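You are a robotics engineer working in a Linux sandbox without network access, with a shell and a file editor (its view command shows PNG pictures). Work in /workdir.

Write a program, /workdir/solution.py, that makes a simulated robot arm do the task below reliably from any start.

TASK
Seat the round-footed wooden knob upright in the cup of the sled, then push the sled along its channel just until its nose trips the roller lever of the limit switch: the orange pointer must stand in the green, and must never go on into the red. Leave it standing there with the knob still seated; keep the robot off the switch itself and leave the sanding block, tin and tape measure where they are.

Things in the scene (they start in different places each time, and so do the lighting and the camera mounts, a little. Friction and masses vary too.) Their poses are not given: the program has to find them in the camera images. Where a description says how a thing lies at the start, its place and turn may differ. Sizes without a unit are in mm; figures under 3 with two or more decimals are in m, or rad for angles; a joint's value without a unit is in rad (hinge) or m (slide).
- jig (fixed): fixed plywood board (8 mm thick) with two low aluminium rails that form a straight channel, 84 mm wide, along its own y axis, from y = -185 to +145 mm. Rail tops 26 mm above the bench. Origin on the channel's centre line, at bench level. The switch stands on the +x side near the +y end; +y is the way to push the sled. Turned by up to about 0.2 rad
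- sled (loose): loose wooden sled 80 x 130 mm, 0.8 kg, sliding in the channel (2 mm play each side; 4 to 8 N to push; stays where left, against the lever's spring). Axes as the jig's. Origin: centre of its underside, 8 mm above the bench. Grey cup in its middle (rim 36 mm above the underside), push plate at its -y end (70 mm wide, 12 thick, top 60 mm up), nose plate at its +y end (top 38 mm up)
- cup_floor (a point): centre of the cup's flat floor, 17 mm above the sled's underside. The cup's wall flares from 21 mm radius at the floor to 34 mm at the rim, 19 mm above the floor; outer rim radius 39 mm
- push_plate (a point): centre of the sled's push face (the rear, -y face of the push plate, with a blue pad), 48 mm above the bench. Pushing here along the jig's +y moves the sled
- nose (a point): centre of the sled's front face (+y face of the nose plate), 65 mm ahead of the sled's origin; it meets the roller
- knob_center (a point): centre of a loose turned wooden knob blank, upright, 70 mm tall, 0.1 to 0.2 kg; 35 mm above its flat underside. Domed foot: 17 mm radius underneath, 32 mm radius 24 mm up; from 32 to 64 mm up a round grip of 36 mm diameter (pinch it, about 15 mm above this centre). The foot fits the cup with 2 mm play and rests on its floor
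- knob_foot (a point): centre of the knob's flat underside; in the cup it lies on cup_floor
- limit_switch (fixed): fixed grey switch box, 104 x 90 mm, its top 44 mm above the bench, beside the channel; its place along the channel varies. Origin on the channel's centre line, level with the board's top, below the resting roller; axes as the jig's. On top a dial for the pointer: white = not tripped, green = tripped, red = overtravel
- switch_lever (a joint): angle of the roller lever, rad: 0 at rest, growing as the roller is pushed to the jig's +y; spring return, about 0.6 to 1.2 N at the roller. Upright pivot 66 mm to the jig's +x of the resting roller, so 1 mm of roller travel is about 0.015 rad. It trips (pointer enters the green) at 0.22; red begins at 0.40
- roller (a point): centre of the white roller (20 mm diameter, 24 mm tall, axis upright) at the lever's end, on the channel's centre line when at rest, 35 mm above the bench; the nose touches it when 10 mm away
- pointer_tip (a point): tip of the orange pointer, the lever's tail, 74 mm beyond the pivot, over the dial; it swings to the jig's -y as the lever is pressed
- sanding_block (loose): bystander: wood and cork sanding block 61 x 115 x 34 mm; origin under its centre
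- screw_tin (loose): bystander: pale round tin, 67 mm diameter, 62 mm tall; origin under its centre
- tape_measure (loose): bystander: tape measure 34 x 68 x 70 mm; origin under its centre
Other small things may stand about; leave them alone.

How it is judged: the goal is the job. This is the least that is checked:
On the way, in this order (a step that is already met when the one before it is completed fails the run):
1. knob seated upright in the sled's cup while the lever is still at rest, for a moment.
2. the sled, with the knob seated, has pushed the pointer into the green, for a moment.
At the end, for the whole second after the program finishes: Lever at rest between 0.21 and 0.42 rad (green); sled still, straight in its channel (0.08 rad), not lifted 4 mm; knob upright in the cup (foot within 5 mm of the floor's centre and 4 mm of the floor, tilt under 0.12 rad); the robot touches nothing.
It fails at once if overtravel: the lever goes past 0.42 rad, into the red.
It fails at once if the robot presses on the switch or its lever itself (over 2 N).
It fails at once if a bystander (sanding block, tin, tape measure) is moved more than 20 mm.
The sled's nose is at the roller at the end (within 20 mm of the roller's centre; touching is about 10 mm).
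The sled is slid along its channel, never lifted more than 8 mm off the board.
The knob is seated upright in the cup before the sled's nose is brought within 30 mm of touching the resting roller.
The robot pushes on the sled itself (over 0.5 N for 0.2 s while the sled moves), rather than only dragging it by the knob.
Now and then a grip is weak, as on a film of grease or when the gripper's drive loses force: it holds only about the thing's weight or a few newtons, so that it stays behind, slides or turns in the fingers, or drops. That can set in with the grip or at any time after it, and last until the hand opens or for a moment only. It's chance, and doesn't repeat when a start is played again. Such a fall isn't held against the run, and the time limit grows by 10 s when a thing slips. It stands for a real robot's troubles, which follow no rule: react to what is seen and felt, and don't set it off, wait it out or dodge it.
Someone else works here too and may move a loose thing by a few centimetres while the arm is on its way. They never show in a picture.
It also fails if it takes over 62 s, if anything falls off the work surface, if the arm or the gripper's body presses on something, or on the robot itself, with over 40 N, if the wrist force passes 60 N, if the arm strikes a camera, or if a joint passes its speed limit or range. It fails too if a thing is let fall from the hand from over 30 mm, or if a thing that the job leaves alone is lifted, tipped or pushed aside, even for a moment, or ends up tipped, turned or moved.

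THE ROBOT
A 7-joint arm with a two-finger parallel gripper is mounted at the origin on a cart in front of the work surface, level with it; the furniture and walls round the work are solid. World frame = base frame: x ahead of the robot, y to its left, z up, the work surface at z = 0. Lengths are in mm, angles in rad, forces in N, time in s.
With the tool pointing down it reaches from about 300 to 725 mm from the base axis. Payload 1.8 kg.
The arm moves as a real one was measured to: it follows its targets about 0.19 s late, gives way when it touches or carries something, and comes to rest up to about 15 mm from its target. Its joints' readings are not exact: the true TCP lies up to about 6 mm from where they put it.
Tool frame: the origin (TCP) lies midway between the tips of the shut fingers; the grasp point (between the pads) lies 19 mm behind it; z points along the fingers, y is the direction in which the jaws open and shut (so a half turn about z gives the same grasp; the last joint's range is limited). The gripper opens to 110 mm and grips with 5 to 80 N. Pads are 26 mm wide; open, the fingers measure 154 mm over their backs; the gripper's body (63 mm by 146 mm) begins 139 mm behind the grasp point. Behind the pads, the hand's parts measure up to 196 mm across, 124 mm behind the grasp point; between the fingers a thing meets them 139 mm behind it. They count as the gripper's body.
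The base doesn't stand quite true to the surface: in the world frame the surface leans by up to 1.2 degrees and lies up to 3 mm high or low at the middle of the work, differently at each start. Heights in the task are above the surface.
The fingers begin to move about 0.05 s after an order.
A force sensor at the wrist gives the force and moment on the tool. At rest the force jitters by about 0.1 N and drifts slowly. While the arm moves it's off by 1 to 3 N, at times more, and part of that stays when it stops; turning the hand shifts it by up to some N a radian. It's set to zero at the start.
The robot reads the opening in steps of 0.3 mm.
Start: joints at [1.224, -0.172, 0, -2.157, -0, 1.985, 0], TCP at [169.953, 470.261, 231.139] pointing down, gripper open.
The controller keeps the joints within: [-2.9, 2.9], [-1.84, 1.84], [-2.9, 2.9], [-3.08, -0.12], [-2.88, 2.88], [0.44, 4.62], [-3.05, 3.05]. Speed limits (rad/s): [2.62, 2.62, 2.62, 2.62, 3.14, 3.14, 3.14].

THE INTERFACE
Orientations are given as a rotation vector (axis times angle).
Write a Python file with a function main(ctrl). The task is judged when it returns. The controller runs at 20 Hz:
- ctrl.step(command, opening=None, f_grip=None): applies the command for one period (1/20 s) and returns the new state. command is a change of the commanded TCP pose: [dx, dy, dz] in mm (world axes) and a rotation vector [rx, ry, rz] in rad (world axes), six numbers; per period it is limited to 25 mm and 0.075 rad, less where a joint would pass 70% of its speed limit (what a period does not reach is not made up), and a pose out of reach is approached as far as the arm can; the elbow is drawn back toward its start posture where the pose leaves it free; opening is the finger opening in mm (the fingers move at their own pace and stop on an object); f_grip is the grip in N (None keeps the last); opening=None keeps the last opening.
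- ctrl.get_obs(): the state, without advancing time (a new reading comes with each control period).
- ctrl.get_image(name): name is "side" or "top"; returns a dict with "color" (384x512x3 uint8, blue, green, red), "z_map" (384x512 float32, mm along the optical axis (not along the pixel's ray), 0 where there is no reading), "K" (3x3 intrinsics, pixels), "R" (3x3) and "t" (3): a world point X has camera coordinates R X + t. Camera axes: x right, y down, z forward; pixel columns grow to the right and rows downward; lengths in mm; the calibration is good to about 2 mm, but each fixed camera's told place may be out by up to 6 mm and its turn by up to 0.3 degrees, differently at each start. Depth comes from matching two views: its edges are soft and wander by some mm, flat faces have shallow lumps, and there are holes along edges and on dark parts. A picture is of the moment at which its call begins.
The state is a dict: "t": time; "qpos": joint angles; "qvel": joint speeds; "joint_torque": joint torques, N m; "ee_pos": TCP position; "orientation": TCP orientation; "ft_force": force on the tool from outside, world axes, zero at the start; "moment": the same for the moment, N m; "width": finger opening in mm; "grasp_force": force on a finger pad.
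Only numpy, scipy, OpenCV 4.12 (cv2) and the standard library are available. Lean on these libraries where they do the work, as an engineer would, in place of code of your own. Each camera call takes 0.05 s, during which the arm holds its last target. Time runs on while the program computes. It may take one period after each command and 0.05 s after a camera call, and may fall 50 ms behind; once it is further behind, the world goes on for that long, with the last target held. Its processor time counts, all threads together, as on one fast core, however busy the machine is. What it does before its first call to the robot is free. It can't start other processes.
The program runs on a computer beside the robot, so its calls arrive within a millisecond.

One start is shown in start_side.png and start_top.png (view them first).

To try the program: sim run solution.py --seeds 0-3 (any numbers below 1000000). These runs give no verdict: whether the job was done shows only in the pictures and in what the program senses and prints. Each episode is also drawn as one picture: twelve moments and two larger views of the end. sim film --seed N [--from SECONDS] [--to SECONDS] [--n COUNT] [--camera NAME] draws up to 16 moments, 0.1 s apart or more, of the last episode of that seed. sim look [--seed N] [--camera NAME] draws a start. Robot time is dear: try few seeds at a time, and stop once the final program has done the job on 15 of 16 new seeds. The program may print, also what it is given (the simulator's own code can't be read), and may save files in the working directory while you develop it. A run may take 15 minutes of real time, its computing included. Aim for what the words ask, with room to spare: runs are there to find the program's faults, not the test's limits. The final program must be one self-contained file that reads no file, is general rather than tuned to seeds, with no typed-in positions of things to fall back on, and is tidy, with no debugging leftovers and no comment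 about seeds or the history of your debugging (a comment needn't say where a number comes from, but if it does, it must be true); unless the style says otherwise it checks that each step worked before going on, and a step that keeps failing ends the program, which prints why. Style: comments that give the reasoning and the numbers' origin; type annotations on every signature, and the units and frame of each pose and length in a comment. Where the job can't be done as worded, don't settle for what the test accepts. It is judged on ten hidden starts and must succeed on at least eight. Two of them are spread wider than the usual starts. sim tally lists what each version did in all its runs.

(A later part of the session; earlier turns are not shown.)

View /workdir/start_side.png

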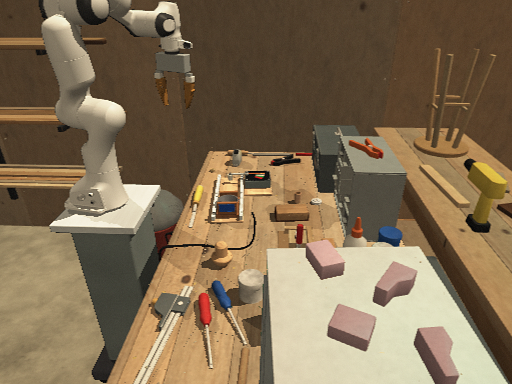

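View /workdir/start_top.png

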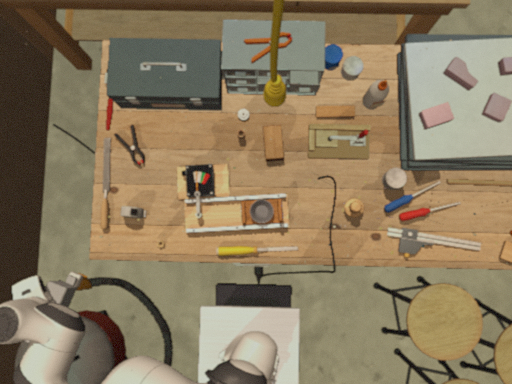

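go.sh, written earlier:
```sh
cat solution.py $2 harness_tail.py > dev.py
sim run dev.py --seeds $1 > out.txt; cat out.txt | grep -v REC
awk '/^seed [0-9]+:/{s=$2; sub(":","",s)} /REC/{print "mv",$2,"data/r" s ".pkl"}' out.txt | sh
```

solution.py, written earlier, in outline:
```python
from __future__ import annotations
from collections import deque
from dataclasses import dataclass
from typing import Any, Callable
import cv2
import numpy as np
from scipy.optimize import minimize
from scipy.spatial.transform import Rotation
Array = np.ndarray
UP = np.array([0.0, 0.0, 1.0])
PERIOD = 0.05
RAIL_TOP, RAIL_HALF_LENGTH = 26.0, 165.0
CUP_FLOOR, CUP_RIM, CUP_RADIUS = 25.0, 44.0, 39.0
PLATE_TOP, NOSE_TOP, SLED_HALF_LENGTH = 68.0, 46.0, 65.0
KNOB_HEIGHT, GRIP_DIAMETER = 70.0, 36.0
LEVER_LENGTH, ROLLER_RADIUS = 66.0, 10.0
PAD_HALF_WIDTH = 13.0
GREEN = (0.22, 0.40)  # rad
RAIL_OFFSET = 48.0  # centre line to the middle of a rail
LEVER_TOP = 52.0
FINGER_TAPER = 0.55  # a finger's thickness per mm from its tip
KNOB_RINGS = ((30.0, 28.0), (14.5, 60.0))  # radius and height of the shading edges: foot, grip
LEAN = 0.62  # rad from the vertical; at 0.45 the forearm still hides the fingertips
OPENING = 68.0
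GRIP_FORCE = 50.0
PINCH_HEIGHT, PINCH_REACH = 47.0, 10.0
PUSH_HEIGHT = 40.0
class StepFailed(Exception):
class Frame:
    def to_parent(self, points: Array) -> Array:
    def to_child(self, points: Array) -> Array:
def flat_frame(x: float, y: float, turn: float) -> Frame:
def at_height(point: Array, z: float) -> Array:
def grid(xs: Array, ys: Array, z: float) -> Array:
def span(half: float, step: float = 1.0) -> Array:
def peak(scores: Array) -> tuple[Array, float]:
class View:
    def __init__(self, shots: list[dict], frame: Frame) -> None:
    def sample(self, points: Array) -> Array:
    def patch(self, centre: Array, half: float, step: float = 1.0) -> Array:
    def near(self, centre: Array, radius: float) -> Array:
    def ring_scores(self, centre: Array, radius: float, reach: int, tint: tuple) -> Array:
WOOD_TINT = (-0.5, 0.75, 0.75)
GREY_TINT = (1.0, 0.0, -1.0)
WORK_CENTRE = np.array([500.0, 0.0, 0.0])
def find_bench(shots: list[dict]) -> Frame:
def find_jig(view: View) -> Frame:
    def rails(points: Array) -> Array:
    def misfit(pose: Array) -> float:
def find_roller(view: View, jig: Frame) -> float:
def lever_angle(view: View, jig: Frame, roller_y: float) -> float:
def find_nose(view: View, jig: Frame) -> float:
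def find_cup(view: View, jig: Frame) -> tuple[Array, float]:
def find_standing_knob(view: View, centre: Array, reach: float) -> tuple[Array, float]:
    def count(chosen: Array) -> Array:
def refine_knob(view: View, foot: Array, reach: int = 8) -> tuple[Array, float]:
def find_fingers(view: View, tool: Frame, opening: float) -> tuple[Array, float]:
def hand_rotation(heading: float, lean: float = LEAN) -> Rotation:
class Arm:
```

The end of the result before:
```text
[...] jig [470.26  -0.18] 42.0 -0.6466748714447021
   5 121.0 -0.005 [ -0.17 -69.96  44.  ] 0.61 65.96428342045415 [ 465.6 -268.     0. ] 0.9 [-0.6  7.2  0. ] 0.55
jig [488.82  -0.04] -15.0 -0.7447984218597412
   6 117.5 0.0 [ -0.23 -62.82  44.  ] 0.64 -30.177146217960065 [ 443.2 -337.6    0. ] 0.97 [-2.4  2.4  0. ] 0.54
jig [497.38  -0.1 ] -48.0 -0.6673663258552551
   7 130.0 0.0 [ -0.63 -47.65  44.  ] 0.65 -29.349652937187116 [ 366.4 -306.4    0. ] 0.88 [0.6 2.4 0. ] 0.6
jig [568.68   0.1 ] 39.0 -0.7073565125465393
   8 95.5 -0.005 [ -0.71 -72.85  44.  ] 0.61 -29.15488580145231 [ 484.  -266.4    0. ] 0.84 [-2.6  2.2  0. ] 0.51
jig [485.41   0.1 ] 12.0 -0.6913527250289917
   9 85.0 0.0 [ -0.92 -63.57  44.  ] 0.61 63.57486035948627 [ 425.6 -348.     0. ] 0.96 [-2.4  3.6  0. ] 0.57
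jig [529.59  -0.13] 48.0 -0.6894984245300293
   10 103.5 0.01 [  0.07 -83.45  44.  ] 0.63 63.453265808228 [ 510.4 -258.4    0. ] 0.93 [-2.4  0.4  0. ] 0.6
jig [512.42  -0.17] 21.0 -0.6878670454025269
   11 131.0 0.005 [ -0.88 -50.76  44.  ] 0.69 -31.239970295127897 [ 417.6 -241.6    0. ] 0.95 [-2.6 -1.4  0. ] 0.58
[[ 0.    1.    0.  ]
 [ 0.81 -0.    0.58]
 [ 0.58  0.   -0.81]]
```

```bash
cd /workdir; sh go.sh 0-1
cat > show.py <<'E'
import sys,pickle,cv2,numpy as np
from solution import *
rows=[]
for s in sys.argv[1:]:
    rec=pickle.load(open(f'data/r{s}.pkl','rb'));sh=rec['shots'];b=find_bench([x[2] for x in sh[:3]])
    last=-1
    for n,o,im in sh[3:]:
        if o['t']-last<.2: continue
        last=o['t'];v=View([im],b);c=b.to_child(o['ee_pos'])
        p=np.clip(v.patch(at_height(c,60)+[0,60,0],160,1.05)[::-1,::-1],0,255).astype('u1').copy()
        cv2.putText(p,f"{s}: {o['t']:.1f}",(3,15),0,.5,(255,255,255));rows.append(p)
while len(rows)%6: rows.append(rows[0]*0)
cv2.imwrite('a.png',np.vstack([np.hstack(rows[i:i+6]) for i in range(0,len(rows),6)]))
E
python3 show.py 0 1
```

View /workdir/a.png

```text
seed 0: ran (36.63 s, 1.33 s of it while the program computed)
  peaks (forces smoothed over 0.04 s; joint_speed as a share of its limit): {'wrist_N': 7.5, 'joint_speed': 0.49}
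  printed:
    jig [518.21  -0.18] 33.0 -0.6779446005821228
    cup [ -0.22 -57.76  44.  ] 0.6976528763771057 roller 109.5 -0.009999999999999926
    knob [ 492.4 -354.     0. ] 0.9548491835594177 0.49960857629776
    5.6583 fingers [-0.2  6.6  0. ] 0.925152063369751 [ 1.21 -0.92 -1.94 -1.74 -0.24  1.98 -1.67]
    knob [ 492.2 -354.2    0. ] 0.945499062538147 0.502009928226471
    8.4583 fingers (array([-1.4,  0.4,  0. ]), 0.8667372465133667) (array([ 489.8, -355. ,    0. ]), 0.8089703321456909) (array([ 492.6, -354.4,    0. ]), 0.4176345467567444)
    grip 32.70399999999999 49.99222327627649 [ 0.03  0.38 -0.36]
    11.6083 held [ 491.53 -353.49   89.41] (array([ 492.13, -355.89,   89.41]), 0.3828587830066681) 67.83116858029808 [-0.1  -0.09 -2.14]
    15.0167 held [493.87 -97.79  87.95] [ 0.6 -3.6  0. ] 0.44669657945632935 68.84397906460013 [ -0.19 -57.96  44.  ] 0.6965594291687012 (array([-0.6, -8.4,  0. ]), 0.6460591554641724)
    17.7333 held [508.47 -23.62  51.6 ] [-0.6 -0.4  0. ] 0.48849040269851685 (array([508.53, -23.6 ,  44.  ]), 0.3859318494796753)
      [ 0.33 -0.62 10.43] [0.18 0.3  0.09]
      [ 0.58 -0.94  8.12] [0.24 0.06 0.43]
      [ 0.68 -1.17  6.13] [0.19 0.54 0.32]
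      [ 0.76 -1.33  4.66] [ 0.67 -0.01  0.13]
      [ 0.87 -1.5   3.46] [ 0.35 -0.2   0.39]
      [ 0.97 -1.71  2.36] [ 0.38 -0.28  0.44]
      [ 1.05 -1.92  1.25] [0.09 0.3  0.59]
      [ 1.1  -2.06  0.09] [ 0.04 -0.18 -0.05]
      [ 1.35 -1.55 -0.84] [0.33 0.23 0.72]
      [ 1.58 -0.96 -1.16] [-0.85 -1.1   4.86]
      [ 1.67 -0.84 -1.2 ] [-0.86 -0.92  5.99]
      [ 1.68 -0.78 -1.23] [-1.42 -1.49  7.86]
    seated [ 1.7  -0.69 -1.26] [-1.83 -1.96  9.18]
    23.3333 after [  0.12 -58.52  44.  ] 0.6974793672561646 (array([506.33, -25.2 ,  25.  ]), 0.6648717522621155) [507.93 -24.6   44.  ]
    29.2833 push [ 0.85  9.91 44.  ] 0.6949032545089722 [ -0.73 -65.09  39.33] 44.72459120283672 -0.009999999999999926 [ 0.17 -2.77 -1.28]
    30.9833 push [ 0.13 40.27 44.  ] 0.6842322945594788 [ -0.54 -34.11  39.71] 14.36539614482598 0.09500000000000017 [-0.61 -3.6  -1.59]
    31.6667 push [ 0.41 46.62 44.  ] 0.693629264831543 [ -0.62 -26.77  39.96] 8.015276203307991 0.19000000000000025 [-0.53 -3.38 -1.79]
    32.2667 push [ 0.75 52.58 44.  ] 0.6889765858650208 [ -0.36 -21.16  40.14] 2.058786340080111 0.28000000000000036 [-0.78 -3.72 -2.22]
    35.1667 end 0.2950000000000004 [ 0.77 53.59 44.  ]
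seed 1: ran (40.6 s, 1.35 s of it while the program computed)
  peaks (forces smoothed over 0.04 s; joint_speed as a share of its limit): {'wrist_N': 6.55, 'joint_speed': 0.49}
  printed:
    jig [542.03   0.16] 39.0 -0.658297061920166
    cup [ -0.68 -75.62  44.  ] 0.696717381477356 roller 106.5 8.326672684688674e-17
    knob [ 529.6 -287.4    0. ] 0.9376677870750427 0.5762490630149841
    5.7 fingers [-6.6 11.6  0. ] 0.9296988248825073 [ 1.33 -0.9  -1.93 -1.76 -0.24  1.98 -1.66]
    knob [ 529.6 -287.4    0. ] 0.9727505445480347 0.5678591728210449
    8.4667 fingers (array([-1.6,  1.4,  0. ]), 0.8990260362625122) (array([ 527.2, -284.2,    0. ]), 0.7698346376419067) (array([ 530.4, -288. ,    0. ]), 0.552216112613678)
    grip 32.70399999999999 49.97359600599953 [-0.23  0.36 -0.14]
    11.7 held [ 528.6  -287.25   89.88] (array([ 528.8 , -289.85,   89.88]), 0.36439698934555054) 70.40274737182303 [ 0.03 -0.16 -1.82]
    14.6167 held [ 565.87 -109.48   86.77] [ 0.8 -2.6  0. ] 0.4988936185836792 67.34991317191796 [ -0.68 -75.62  44.  ] 0.6931402683258057 (array([ 1.2, -6.6,  0. ]), 0.6570931077003479)
    17.5333 held [555.61 -36.17  51.22] [-1.4 -0.6  0. ] 0.4910782277584076 (array([554.17, -36.76,  44.  ]), 0.4251089096069336)
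      [-1.27 -0.57 10.8 ] [-0.38  0.05  0.44]
      [-0.49 -0.2   8.48] [-0.01  0.09  0.04]
      [0.17 0.19 6.42] [-0.07 -0.53  0.03]
      [0.71 0.5  4.87] [-0.17 -0.33 -0.06]
      [1.16 0.65 3.68] [-0.17 -0.4   0.14]
      [1.52 0.59 2.63] [-0.17 -0.36  0.12]
      [1.74 0.58 1.6 ] [-0.27 -0.47 -0.15]
      [1.72 0.75 0.45] [-0.06 -0.36  0.32]
      [ 1.48  1.05 -0.84] [ 0.2  -0.36  0.06]
      [ 1.83  1.06 -1.48] [-0.23 -0.69  2.47]
      [ 1.86  1.11 -1.47] [-0.19 -0.79  2.72]
      [ 1.85  1.1  -1.51] [-0.42 -0.77  3.34]
      [ 1.85  1.11 -1.54] [-0.63 -0.8   4.17]
      [ 1.85  1.11 -1.58] [-0.67 -0.89  4.91]
      [ 1.86  1.14 -1.62] [-0.82 -1.01  5.78]
      [ 1.86  1.12 -1.66] [-0.96 -0.97  6.5 ]
    seated [ 1.88  1.13 -1.71] [-1.14 -1.18  7.62]
    24.2167 after [  0.11 -75.74  44.  ] 0.6804726123809814 (array([552.57, -34.96,  25.  ]), 0.6519134044647217) [554.17 -35.76  44.  ]
    30.5167 push [-2.06 14.92 44.  ] 0.6861041784286499 [ -1.9  -66.69  41.52] 36.71772657941837 8.326672684688674e-17 [ 0.27 -0.75  0.32]
    33.15 push [-0.91 35.56 44.  ] 0.6879060864448547 [  0.45 -44.68  40.26] 16.073399863264093 0.015000000000000097 [ 0.86 -3.44  2.3 ]
    35.05 push [-1.96 41.6  44.  ] 0.687749981880188 [ -1.32 -38.61  39.69] 10.029321434738023 0.11000000000000018 [-0.26 -4.46  2.6 ]
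    35.65 push [-1.01 47.53 44.  ] 0.6863449215888977 [  1.01 -32.14  39.7 ] 4.105525520988351 0.19000000000000025 [ 0.16 -4.29  2.32]
    36.4 push [-0.93 51.77 44.  ] 0.6858774423599243 [  0.88 -28.27  39.8 ] -0.13645433220681724 0.26000000000000034 [ 0.53 -4.24  1.97]
    39.2 end 0.27000000000000035 [-0.93 51.77 44.  ]
seed 0 drawn, picture: /workdir/pics/film_15_0.png
seed 1 drawn, picture: /workdir/pics/film_15_1.png
2 run
```

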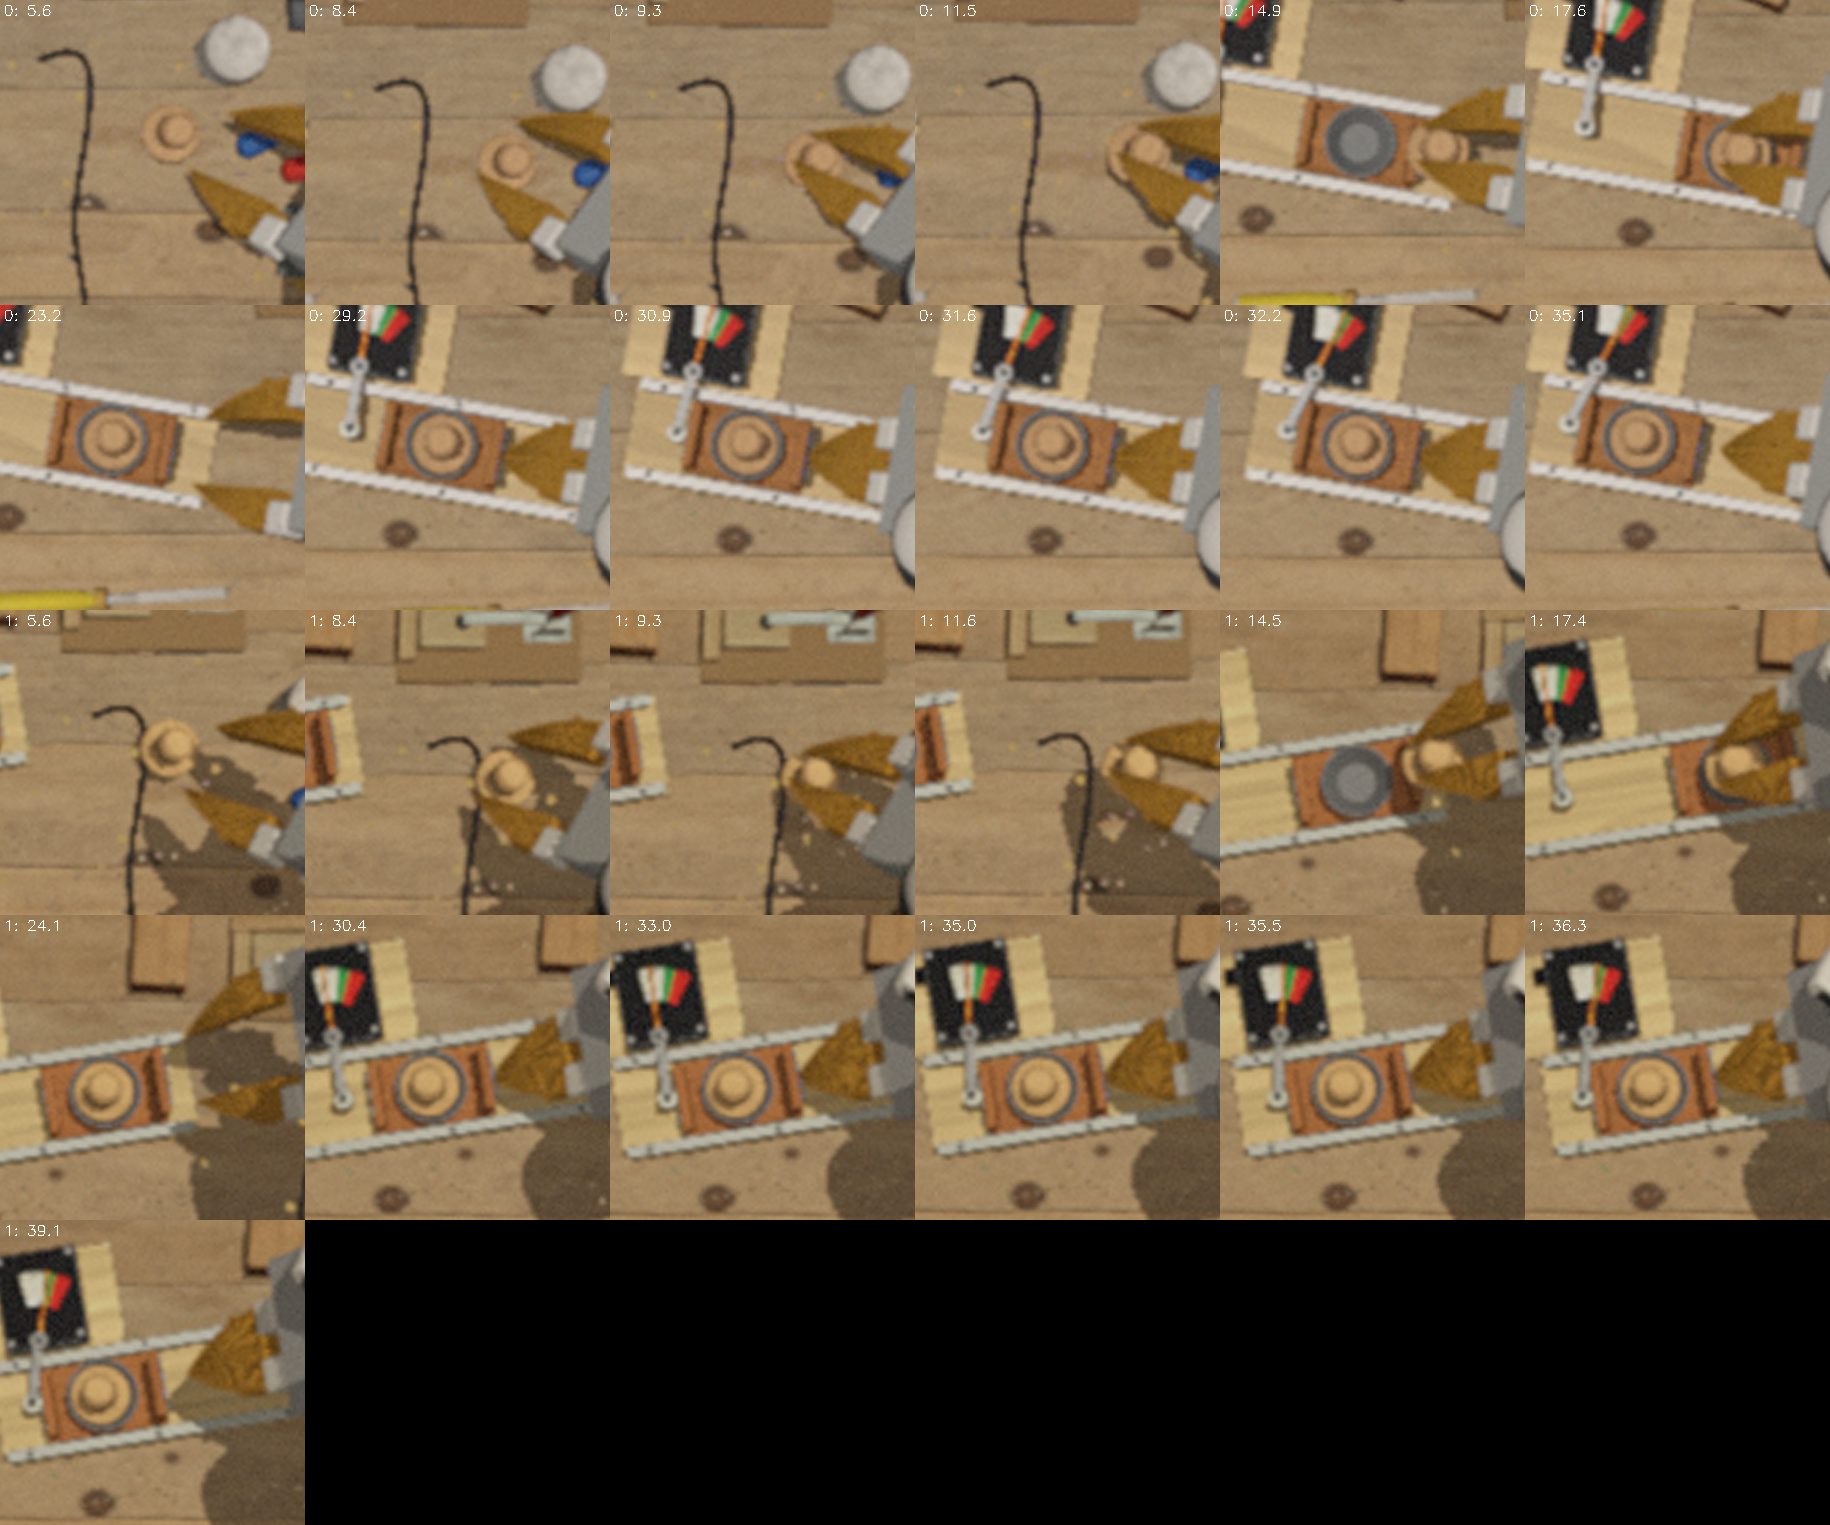

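View /workdir/pics/film_15_1.png

```bash
cd /workdir; cat > lg.py <<'E'
import sys,pickle,numpy as np
np.set_printoptions(precision=2,suppress=True,linewidth=200)
rec=pickle.load(open(f'data/r{sys.argv[1]}.pkl','rb'));a,b,n=float(sys.argv[2]),float(sys.argv[3]),int(sys.argv[4])
for c,o in [x for x in rec['log'] if a<=x[1]['t']<=b][::n]: print('%.2f'%o['t'],o['ee_pos'].round(1),o['qpos'],o['ft_force'].round(1),round(o['width'],1),round(o['grasp_force'],1))
E
python3 lg.py 1 0 41 10; python3 lg.py 1 8.4 9.4 1
```

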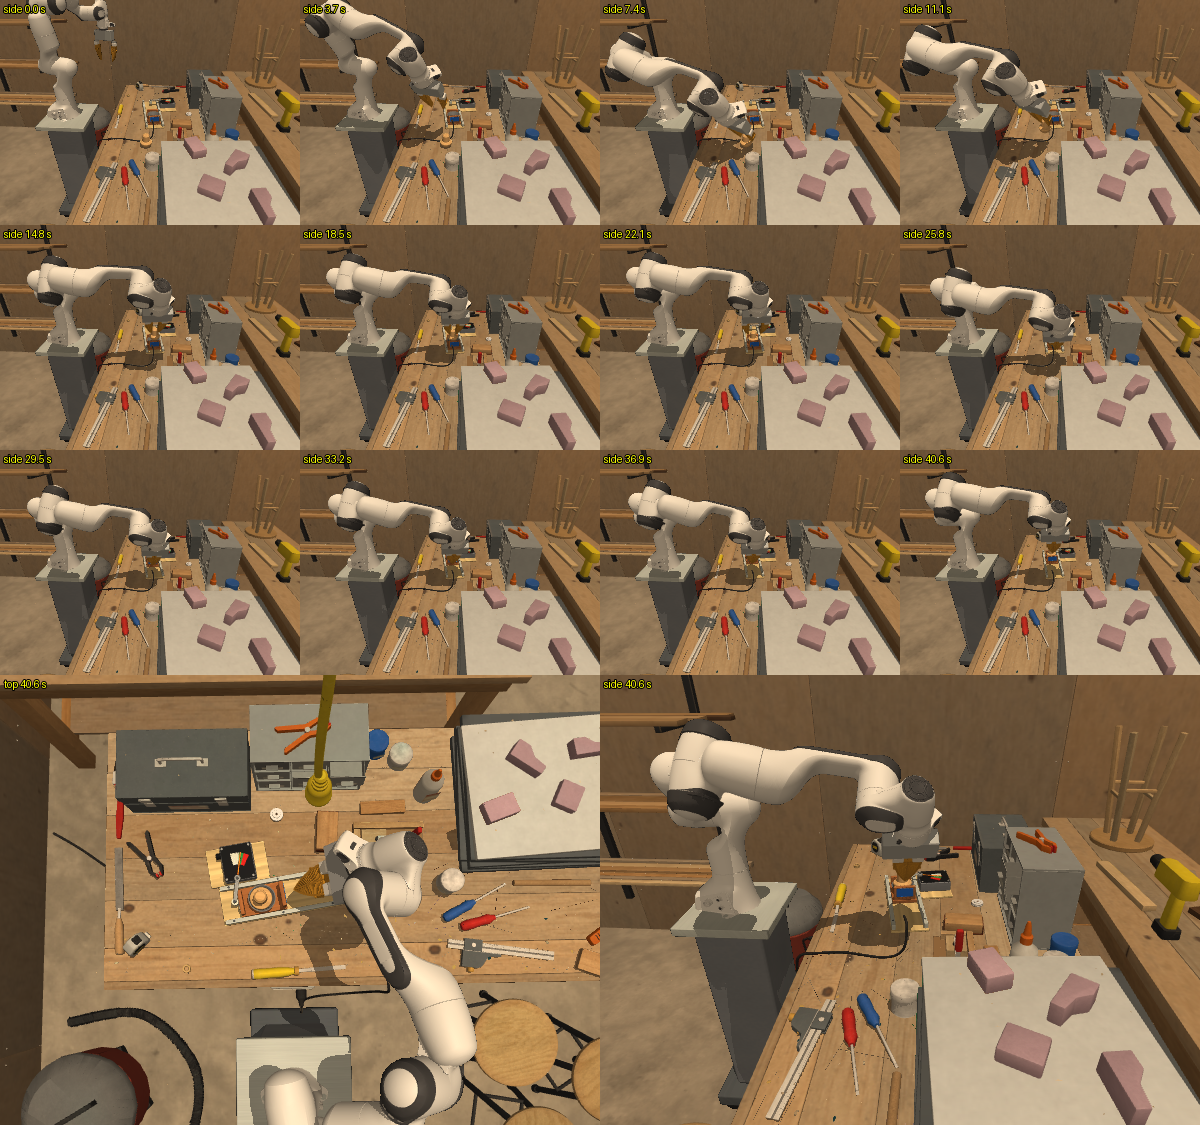

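```text
0.80 [170.6 470.6 232. ] [ 1.22 -0.17 -0.   -2.16 -0.    1.99  0.  ] [0.  0.1 0. ] 110.4 0.0
1.30 [207.2 440.6 229.4] [ 1.19 -0.26 -0.07 -2.26 -0.    2.05 -0.12] [-1.2  1.8  1.4] 68.0 0.0
1.80 [320.1 285.6 229.1] [ 1.02 -0.63 -0.41 -2.6  -0.01  2.21 -0.71] [-0.4  1.   1.2] 68.0 0.0
2.30 [407.1 141.6 219.2] [ 0.93 -0.73 -0.91 -2.59  0.01  2.2  -1.4 ] [ 2.  -0.6 -1.4] 68.0 0.0
2.80 [454.2  94.4 221.6] [ 1.06 -0.58 -1.16 -2.38  0.14  2.1  -1.67] [ 1.   0.5 -0.7] 68.0 0.0
3.30 [471.6  -5.2 190.3] [ 1.01 -0.46 -1.32 -2.31  0.19  2.07 -1.8 ] [ 1.3  1.3 -2.4] 68.0 0.0
3.80 [ 490.  -194.9  151.7] [ 1.24 -0.47 -1.83 -2.09  0.13  2.06 -1.89] [ 1.  -1.5 -1.2] 68.0 0.0
4.30 [ 508.8 -315.4  121.3] [ 1.39 -0.74 -2.04 -1.79 -0.07  2.01 -1.78] [-0.  -2.  -1.9] 68.0 0.0
4.80 [ 520.2 -323.5  108.7] [ 1.4  -0.85 -2.02 -1.73 -0.16  1.99 -1.71] [-0.5 -0.8 -1.6] 68.0 0.0
5.30 [ 516.8 -326.4  117. ] [ 1.36 -0.87 -1.96 -1.73 -0.21  1.98 -1.68] [-0.9 -1.3 -1.3] 68.0 0.0
6.02 [ 511.9 -321.5  115.2] [ 1.33 -0.9  -1.92 -1.76 -0.25  1.98 -1.65] [-1.  -1.1 -1.3] 68.0 0.0
6.52 [ 519.6 -304.1   86.9] [ 1.34 -0.96 -1.93 -1.8  -0.31  2.03 -1.62] [-1.  -1.6 -1.2] 68.0 0.0
7.02 [ 541.4 -283.9   44.2] [ 1.41 -1.03 -1.98 -1.82 -0.37  2.13 -1.59] [-0.4 -1.  -2.1] 68.0 0.0
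7.52 [ 542.2 -288.8   42.5] [ 1.41 -1.03 -1.98 -1.81 -0.38  2.13 -1.58] [-1.2 -1.1 -1.3] 68.0 0.0
8.02 [ 543.  -292.    43.4] [ 1.41 -1.03 -1.98 -1.81 -0.39  2.13 -1.58] [-0.7 -1.  -1.2] 68.0 0.0
8.69 [ 544.3 -291.7   45.2] [ 1.41 -1.03 -1.97 -1.81 -0.39  2.13 -1.58] [-1.  -1.1 -1.5] 42.0 0.0
9.19 [ 544.3 -292.3   45.2] [ 1.41 -1.03 -1.97 -1.81 -0.39  2.13 -1.57] [-0.8 -0.8 -1.6] 32.7 50.0
9.85 [ 545.2 -292.2   51.6] [ 1.4  -1.03 -1.96 -1.81 -0.39  2.12 -1.57] [-0.9 -1.3 -3.7] 32.7 49.9
10.35 [ 546.3 -293.9  125.2] [ 1.34 -1.   -1.83 -1.76 -0.37  2.   -1.52] [-0.4 -1.7 -1.6] 32.7 50.0
10.85 [ 542.2 -293.   135.6] [ 1.34 -0.98 -1.81 -1.76 -0.37  1.97 -1.51] [-0.8 -1.  -3. ] 32.7 49.9
11.35 [ 542.  -292.4  135.7] [ 1.34 -0.98 -1.81 -1.76 -0.36  1.97 -1.51] [-0.4 -1.  -3.1] 32.7 49.9
12.02 [ 541.1 -288.9  134.2] [ 1.34 -0.98 -1.81 -1.77 -0.36  1.97 -1.51] [-0.1 -2.3 -3.1] 32.7 49.9
12.52 [ 551.6 -203.   134.5] [ 1.48 -1.   -1.81 -1.73 -0.36  1.86 -1.61] [-0.9 -0.5 -0.8] 32.7 49.9
13.02 [ 573.8 -108.9  138.5] [ 1.75 -1.06 -1.81 -1.58 -0.42  1.69 -1.74] [ 1.2  0.6 -2.6] 32.7 50.0
13.52 [ 576.2 -108.7  131.9] [ 1.78 -1.08 -1.82 -1.54 -0.44  1.67 -1.77] [ 1.3  0.4 -3.1] 32.7 49.9
14.02 [ 575.2 -113.9  131.9] [ 1.77 -1.08 -1.82 -1.54 -0.44  1.67 -1.77] [ 1.3  0.4 -3.4] 32.7 49.9
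14.52 [ 573.3 -113.2  131.6] [ 1.77 -1.08 -1.82 -1.55 -0.44  1.67 -1.77] [ 1.   0.6 -3.3] 32.7 49.9
15.18 [565.2 -84.5 134.7] [ 1.75 -1.08 -1.78 -1.63 -0.44  1.7  -1.73] [ 1.2 -0.6 -3.9] 32.7 49.9
15.68 [556. -30. 130.] [ 1.72 -1.03 -1.75 -1.8  -0.44  1.82 -1.64] [ 1.1  1.4 -2.9] 32.7 50.0
16.18 [551.2 -39.6  96.8] [ 1.71 -1.03 -1.81 -1.83 -0.44  1.88 -1.66] [ 0.6  0.4 -3.5] 32.7 49.9
16.68 [554.3 -35.7  95.4] [ 1.72 -1.03 -1.81 -1.83 -0.44  1.89 -1.68] [ 1.1  0.5 -2.7] 32.7 49.9
17.18 [559.9 -37.6  95.4] [ 1.74 -1.03 -1.82 -1.82 -0.43  1.89 -1.69] [ 1.2  0.6 -3.1] 32.7 49.9
17.87 [560.6 -36.3  95.4] [ 1.74 -1.03 -1.83 -1.81 -0.42  1.89 -1.69] [ 1.8  0.5 -2.6] 32.7 49.9
18.37 [556.9 -37.   84.6] [ 1.75 -1.04 -1.85 -1.81 -0.42  1.89 -1.7 ] [ 1.5  0.1 -3. ] 32.7 49.9
18.87 [559.9 -35.7  74.7] [ 1.76 -1.05 -1.87 -1.81 -0.42  1.92 -1.71] [ 1.4  0.1 -2.7] 32.7 49.9
19.37 [560.4 -35.2  69.1] [ 1.77 -1.05 -1.88 -1.82 -0.42  1.93 -1.72] [ 1.9 -0.9 -1.8] 32.7 50.0
19.87 [560.6 -35.2  68.8] [ 1.77 -1.05 -1.88 -1.82 -0.42  1.93 -1.72] [ 0.8 -0.5  2.2] 32.7 50.0
20.37 [560.5 -35.2  68.7] [ 1.77 -1.05 -1.88 -1.82 -0.42  1.93 -1.72] [ 0.3 -0.8  4.5] 32.7 50.0
20.87 [560.1 -34.7  62.3] [ 1.77 -1.05 -1.89 -1.82 -0.42  1.95 -1.72] [ 1.  -0.3 -2.3] 66.6 0.0
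21.37 [559.3 -34.2  59.6] [ 1.77 -1.05 -1.9  -1.83 -0.42  1.95 -1.73] [ 1.6  0.3 -1.5] 68.0 0.0
21.87 [571.4 -60.6  88.9] [ 1.76 -1.04 -1.87 -1.75 -0.41  1.88 -1.74] [ 1.  -0.9 -0.6] 68.0 0.0
22.37 [ 566.5 -100.1  112.9] [ 1.76 -1.02 -1.86 -1.65 -0.4   1.76 -1.78] [ 0.4  0.9 -1.4] 68.0 0.0
22.87 [ 576.5 -146.8  119.6] [ 1.8  -1.07 -1.89 -1.47 -0.4   1.65 -1.84] [ 1.7 -0.3 -1.2] 68.0 0.0
23.37 [ 579.3 -143.4  111.3] [ 1.82 -1.09 -1.89 -1.45 -0.43  1.64 -1.84] [ 1.2  0.1 -1.4] 68.0 0.0
23.87 [ 579.5 -145.1  112.8] [ 1.82 -1.09 -1.89 -1.45 -0.44  1.64 -1.84] [ 1.4  0.5 -1.5] 68.0 0.0
24.47 [ 576.7 -145.7  112.3] [ 1.8  -1.1  -1.88 -1.46 -0.45  1.64 -1.83] [ 1.7  0.1 -1. ] 7.9 0.0
24.97 [ 569.5 -143.2   57.2] [ 1.8  -1.18 -1.91 -1.5  -0.51  1.7  -1.82] [ 1.8 -0.4 -3.2] 0.6 0.0
25.47 [ 573.8 -140.8   35.3] [ 1.8  -1.21 -1.92 -1.51 -0.53  1.74 -1.83] [ 1.2  0.1 -1.5] 0.6 0.0
25.97 [ 575.9 -141.3   36.9] [ 1.8  -1.21 -1.92 -1.51 -0.54  1.74 -1.83] [ 1.5  0.5 -1.4] 0.6 0.0
26.47 [ 576.5 -142.5   38. ] [ 1.8  -1.21 -1.92 -1.51 -0.54  1.74 -1.83] [ 1.3  0.4 -1.8] 0.6 0.0
26.97 [ 577.1 -141.5   38.6] [ 1.8  -1.21 -1.92 -1.51 -0.54  1.74 -1.83] [ 1.2  0.1 -1.6] 0.6 0.0
27.47 [ 575.9 -121.6   38. ] [ 1.8  -1.2  -1.91 -1.56 -0.54  1.77 -1.81] [ 1.5 -2.4 -1.1] 0.6 1.3
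27.97 [569.6 -92.7  37.8] [ 1.78 -1.17 -1.9  -1.68 -0.54  1.85 -1.76] [ 1.8 -2.6  0. ] 0.6 1.5
28.47 [562.7 -58.7  37.4] [ 1.76 -1.15 -1.89 -1.77 -0.54  1.91 -1.71] [ 2.9 -2.9  0.2] 0.6 1.6
28.97 [558.9 -37.1  38. ] [ 1.76 -1.13 -1.89 -1.82 -0.52  1.95 -1.69] [ 2.7 -2.1 -2.3] 0.6 1.3
29.47 [557.8 -35.6  40.1] [ 1.76 -1.12 -1.89 -1.83 -0.5   1.95 -1.69] [ 2.1 -1.5 -2.6] 0.6 1.0
29.97 [557.1 -36.   41. ] [ 1.76 -1.11 -1.89 -1.83 -0.49  1.95 -1.69] [ 2.1 -0.9 -2. ] 0.6 0.6
30.65 [557.1 -36.2  40.7] [ 1.76 -1.11 -1.9  -1.83 -0.49  1.95 -1.7 ] [ 1.8 -0.2 -1.1] 0.6 0.4
31.15 [558.  -34.9  40.1] [ 1.77 -1.1  -1.9  -1.83 -0.49  1.96 -1.7 ] [ 1.  -2.8 -0.5] 0.6 1.5
31.65 [558.3 -17.3  40. ] [ 1.78 -1.09 -1.9  -1.86 -0.48  2.   -1.7 ] [ 1.9 -2.5 -0.2] 0.6 1.5
32.15 [557.2 -14.8  39.9] [ 1.78 -1.08 -1.9  -1.87 -0.46  2.01 -1.7 ] [ 2.5 -2.9 -0. ] 0.6 1.7
32.65 [556.9 -14.8  39.7] [ 1.78 -1.07 -1.91 -1.87 -0.46  2.01 -1.69] [ 2.8 -3.3  0.3] 0.6 1.8
33.30 [555.6 -13.9  39.3] [ 1.78 -1.06 -1.91 -1.88 -0.45  2.01 -1.69] [ 2.7 -3.2  0.7] 0.6 1.8
33.80 [553.   -8.7  39.2] [ 1.79 -1.06 -1.91 -1.89 -0.45  2.02 -1.69] [ 2.3 -3.7  0.7] 0.6 2.0
34.30 [553.   -8.4  39.2] [ 1.79 -1.05 -1.91 -1.89 -0.44  2.02 -1.69] [ 1.7 -3.9  0.9] 0.6 2.0
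34.80 [553.1  -8.4  39.1] [ 1.79 -1.05 -1.92 -1.89 -0.44  2.02 -1.69] [ 1.4 -4.2  0.9] 0.6 2.0
35.40 [554.1  -5.1  38.8] [ 1.79 -1.05 -1.92 -1.9  -0.44  2.03 -1.69] [ 1.5 -3.7  0.9] 0.6 2.1
36.05 [554.4  -0.1  38.9] [ 1.79 -1.04 -1.92 -1.91 -0.44  2.04 -1.69] [ 1.8 -4.1  0.7] 0.6 2.2
36.65 [553.5   1.8  38.8] [ 1.79 -1.04 -1.92 -1.91 -0.43  2.05 -1.69] [ 2.4 -2.3  0.1] 0.6 1.5
37.15 [558.2 -12.2  38.5] [ 1.79 -1.04 -1.93 -1.88 -0.42  2.04 -1.7 ] [ 1.5  0.1 -2.7] 0.6 0.0
37.65 [561.8 -18.3 111.3] [ 1.75 -0.98 -1.82 -1.83 -0.36  1.91 -1.7 ] [ 2.   0.5 -0.4] 0.6 0.0
38.15 [558.  -24.2 121.7] [ 1.74 -0.95 -1.81 -1.83 -0.35  1.88 -1.7 ] [ 1.4  0.6 -1.3] 0.6 0.0
38.65 [557.3 -25.2 121.1] [ 1.74 -0.95 -1.81 -1.83 -0.35  1.88 -1.7 ] [ 1.7  0.5 -1.4] 0.6 0.0
8.59 [ 544.4 -291.6   45.2] [ 1.41 -1.03 -1.97 -1.81 -0.39  2.13 -1.58] [-0.9 -1.1 -1.4] 68.0 0.0
8.64 [ 544.3 -291.7   45.2] [ 1.41 -1.03 -1.97 -1.81 -0.39  2.13 -1.58] [-1.  -1.  -1.4] 59.0 0.0
8.69 [ 544.3 -291.7   45.2] [ 1.41 -1.03 -1.97 -1.81 -0.39  2.13 -1.58] [-1.  -1.1 -1.5] 42.0 0.0
8.74 [ 544.3 -291.9   45.2] [ 1.41 -1.03 -1.97 -1.81 -0.39  2.13 -1.58] [-1.1 -0.9 -2. ] 32.7 50.0
8.79 [ 544.3 -291.9   45.2] [ 1.41 -1.03 -1.97 -1.81 -0.39  2.13 -1.57] [-0.8 -0.7 -1.6] 32.7 50.0
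8.84 [ 544.3 -292.    45.2] [ 1.41 -1.03 -1.97 -1.81 -0.39  2.13 -1.57] [-0.8 -0.7 -1.7] 32.7 50.0
8.89 [ 544.3 -292.    45.2] [ 1.41 -1.03 -1.97 -1.81 -0.39  2.13 -1.57] [-0.9 -0.8 -1.6] 32.7 50.0
8.94 [ 544.3 -292.1   45.2] [ 1.41 -1.03 -1.97 -1.81 -0.39  2.13 -1.57] [-1.1 -0.8 -1.6] 32.7 50.0
8.99 [ 544.3 -292.1   45.2] [ 1.41 -1.03 -1.97 -1.81 -0.39  2.13 -1.57] [-0.9 -0.6 -1.8] 32.7 50.0
9.04 [ 544.3 -292.1   45.2] [ 1.41 -1.03 -1.97 -1.81 -0.39  2.13 -1.57] [-0.9 -0.7 -1.8] 32.7 50.0
9.09 [ 544.3 -292.2   45.2] [ 1.41 -1.03 -1.97 -1.81 -0.39  2.13 -1.57] [-0.9 -0.8 -1.7] 32.7 50.0
9.14 [ 544.3 -292.2   45.2] [ 1.41 -1.03 -1.97 -1.81 -0.39  2.13 -1.57] [-0.8 -0.7 -1.6] 32.7 50.0
9.19 [ 544.3 -292.3   45.2] [ 1.41 -1.03 -1.97 -1.81 -0.39  2.13 -1.57] [-0.8 -0.8 -1.6] 32.7 50.0
9.24 [ 544.3 -292.3   45.2] [ 1.41 -1.03 -1.97 -1.81 -0.39  2.13 -1.57] [-0.9 -0.7 -1.6] 32.7 50.0
9.29 [ 544.3 -292.4   45.2] [ 1.41 -1.03 -1.97 -1.81 -0.39  2.13 -1.57] [-1.  -0.5 -1.7] 32.7 50.0
9.34 [ 544.3 -292.4   45.2] [ 1.41 -1.03 -1.97 -1.81 -0.39  2.13 -1.57] [-1.1 -0.8 -1.6] 32.7 50.0
```

```bash
cd /workdir; cat > idn.py <<'E'
import pickle,numpy as np
np.set_printoptions(precision=2,suppress=True,linewidth=200)
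for s in (0,1):
    log=pickle.load(open(f'data/r{s}.pkl','rb'))['log']
    t=np.array([o['t'] for _,o in log]);P=np.array([o['ee_pos'] for _,o in log]);C=P[0]+np.cumsum([a[0][:3] for a,_ in log],0)
    for ax in range(3):
        m=np.where(((t>3)&(t<18))|((t>22)&(t<26.5)))[0]
        A=np.stack([C[m-k,ax]-C[m,ax] for k in range(1,13)]+[np.ones(len(m))],1)
        w=np.linalg.lstsq(A,P[m,ax]-C[m,ax],rcond=None)[0];print(s,ax,w,'lag',w[:12]@np.arange(1,13),'res',np.std(A@w-P[m,ax]+C[m,ax]))
    if s==1:
        for i in np.where(((t>5.6)&(t<8.4))|((t>14.5)&(t<19.3)))[0][::3]: print('%.2f'%t[i],C[i].round(1),(P[i]-C[i-3]).round(1))
E
python3 idn.py
```

```text
0 0 [ -5.67   4.59  -0.32   2.29  -2.81   1.78  -2.83   3.74   4.59 -11.25   3.99   1.43   0.27] lag 8.258822425803315 res 3.298986717299644
0 1 [ 1.96 -1.96  1.7  -0.82  0.91 -0.27  0.39  0.16 -1.5   3.21 -2.91  0.85  0.3 ] lag 3.602040694268487 res 3.246061372343881
0 2 [-0.65  0.82 -0.63  1.54 -2.33  4.14 -4.68  5.98 -7.3   8.27 -7.29  2.88 -1.83] lag 4.91868622232775 res 2.6117799372687545
1 0 [-9.54  5.97 -1.65  0.73  0.99 -0.58 -0.68  4.55 -3.75 -2.27  3.48 -0.76  1.17] lag 6.270728826838216 res 3.533206645620134
1 1 [ 6.77 -6.97  5.3  -3.3   2.6  -1.52  1.14 -0.3  -0.37  1.08 -1.12  0.27  0.67] lag 3.4802742944884772 res 3.119437314559345
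1 2 [-1.34  1.27 -0.33  0.41 -0.29  1.76 -2.94  4.9  -6.47  7.58 -6.67  2.59 -1.46] lag 4.818705188825373 res 2.519695132073571
5.87 [ 508.3 -318.7  115.3] [ 3.7 -2.3 -0.3]
6.02 [ 511.  -316.1  109.2] [ 3.6 -2.8 -0.1]
6.17 [ 516.3 -310.9   97.5] [-0.3 -3.2  2.5]
6.32 [ 523.9 -304.3   82.1] [-6.3 -3.   6.2]
6.47 [ 531.8 -297.7   65.6] [-7.2 -2.4  9.9]
6.62 [ 538.9 -292.2   51.1] [-6.5 -1.  10.2]
6.77 [ 544.  -289.2   41.2] [-5.7  1.1  8.6]
6.92 [ 545.8 -289.6   38.7] [-4.8  3.3  6.9]
7.07 [ 546.1 -291.3   38.9] [-3.9  6.1  4.6]
7.22 [ 546.  -293.1   39.8] [-4.1  6.7  3.6]
7.37 [ 545.9 -294.7   40.9] [-4.   6.6  2.6]
7.52 [ 545.7 -295.6   42. ] [-3.7  5.9  1.6]
7.67 [ 545.5 -295.8   43. ] [-3.3  5.   0.7]
7.82 [ 545.3 -295.6   44. ] [-3.   4.2 -0.3]
7.97 [ 545.  -295.1   44.9] [-2.5  3.6 -0.8]
8.12 [ 544.6 -294.6   45.7] [-1.5  3.3 -1. ]
8.27 [ 544.  -294.2   46.3] [-0.6  3.  -1.1]
14.52 [ 565.3 -114.7  135.9] [ 7.5  1.7 -3.8]
14.83 [ 564.  -106.7  136.2] [ 6.8  2.4 -3.4]
14.98 [561.  -87.7 136.4] [ 5.3 -0.6 -3. ]
15.13 [558.  -63.8 136.3] [ 4.5 -4.1 -1.9]
15.28 [555.2 -43.  135.9] [ 6.4 -4.5 -1.5]
15.43 [553.7 -33.9 135.6] [ 6.5 -1.9 -2. ]
15.58 [553.6 -34.1 127.8] [ 4.1  2.1 -3.5]
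15.73 [554.2 -35.7 112.5] [2.  4.  0.7]
15.88 [555.3 -37.2  99.4] [0.6 2.2 5.2]
16.03 [556.7 -37.5  96.6] [-2.5 -0.2  4. ]
16.18 [558.5 -36.9  95.7] [-5.6 -2.1  0.2]
16.33 [560.3 -35.7  96. ] [-6.4 -2.4  0.4]
16.48 [562.1 -34.9  96.4] [-7.1 -1.7  0.1]
16.63 [563.8 -34.7  96.8] [-8.2 -0.9 -0.8]
16.78 [565.3 -34.8  97.4] [-8.6 -1.2 -1.8]
16.93 [566.3 -34.7  98.2] [-8.1 -2.2 -2.7]
17.08 [566.7 -34.3  99. ] [-7.3 -3.  -3.2]
17.23 [566.6 -33.8  99.6] [-6.5 -3.1 -3.3]
17.38 [566.2 -33.5 100.1] [-5.7 -3.  -3.4]
17.72 [565.6 -33.3  98. ] [-5.  -2.6 -3.4]
17.87 [564.9 -33.3  94.5] [-4.9 -2.9 -2.5]
18.02 [564.5 -33.2  90.7] [-5.6 -3.5 -2.1]
18.17 [564.5 -32.9  86.8] [-6.7 -4.  -1.8]
18.32 [565.  -32.6  82.8] [-7.7 -4.2 -1.1]
18.47 [565.5 -32.3  78.7] [-7.5 -4.2 -0.5]
18.62 [565.8 -32.1  75.8] [-6.9 -4.1  0.2]
18.77 [565.7 -32.   73.4] [-6.3 -3.8  0.2]
18.92 [565.4 -32.1  71.2] [-5.6 -3.7  0.7]
19.07 [565.  -32.1  69. ] [-4.9 -3.7  1.3]
19.22 [564.4 -32.2  66.7] [-4.4 -3.4  1.9]
```

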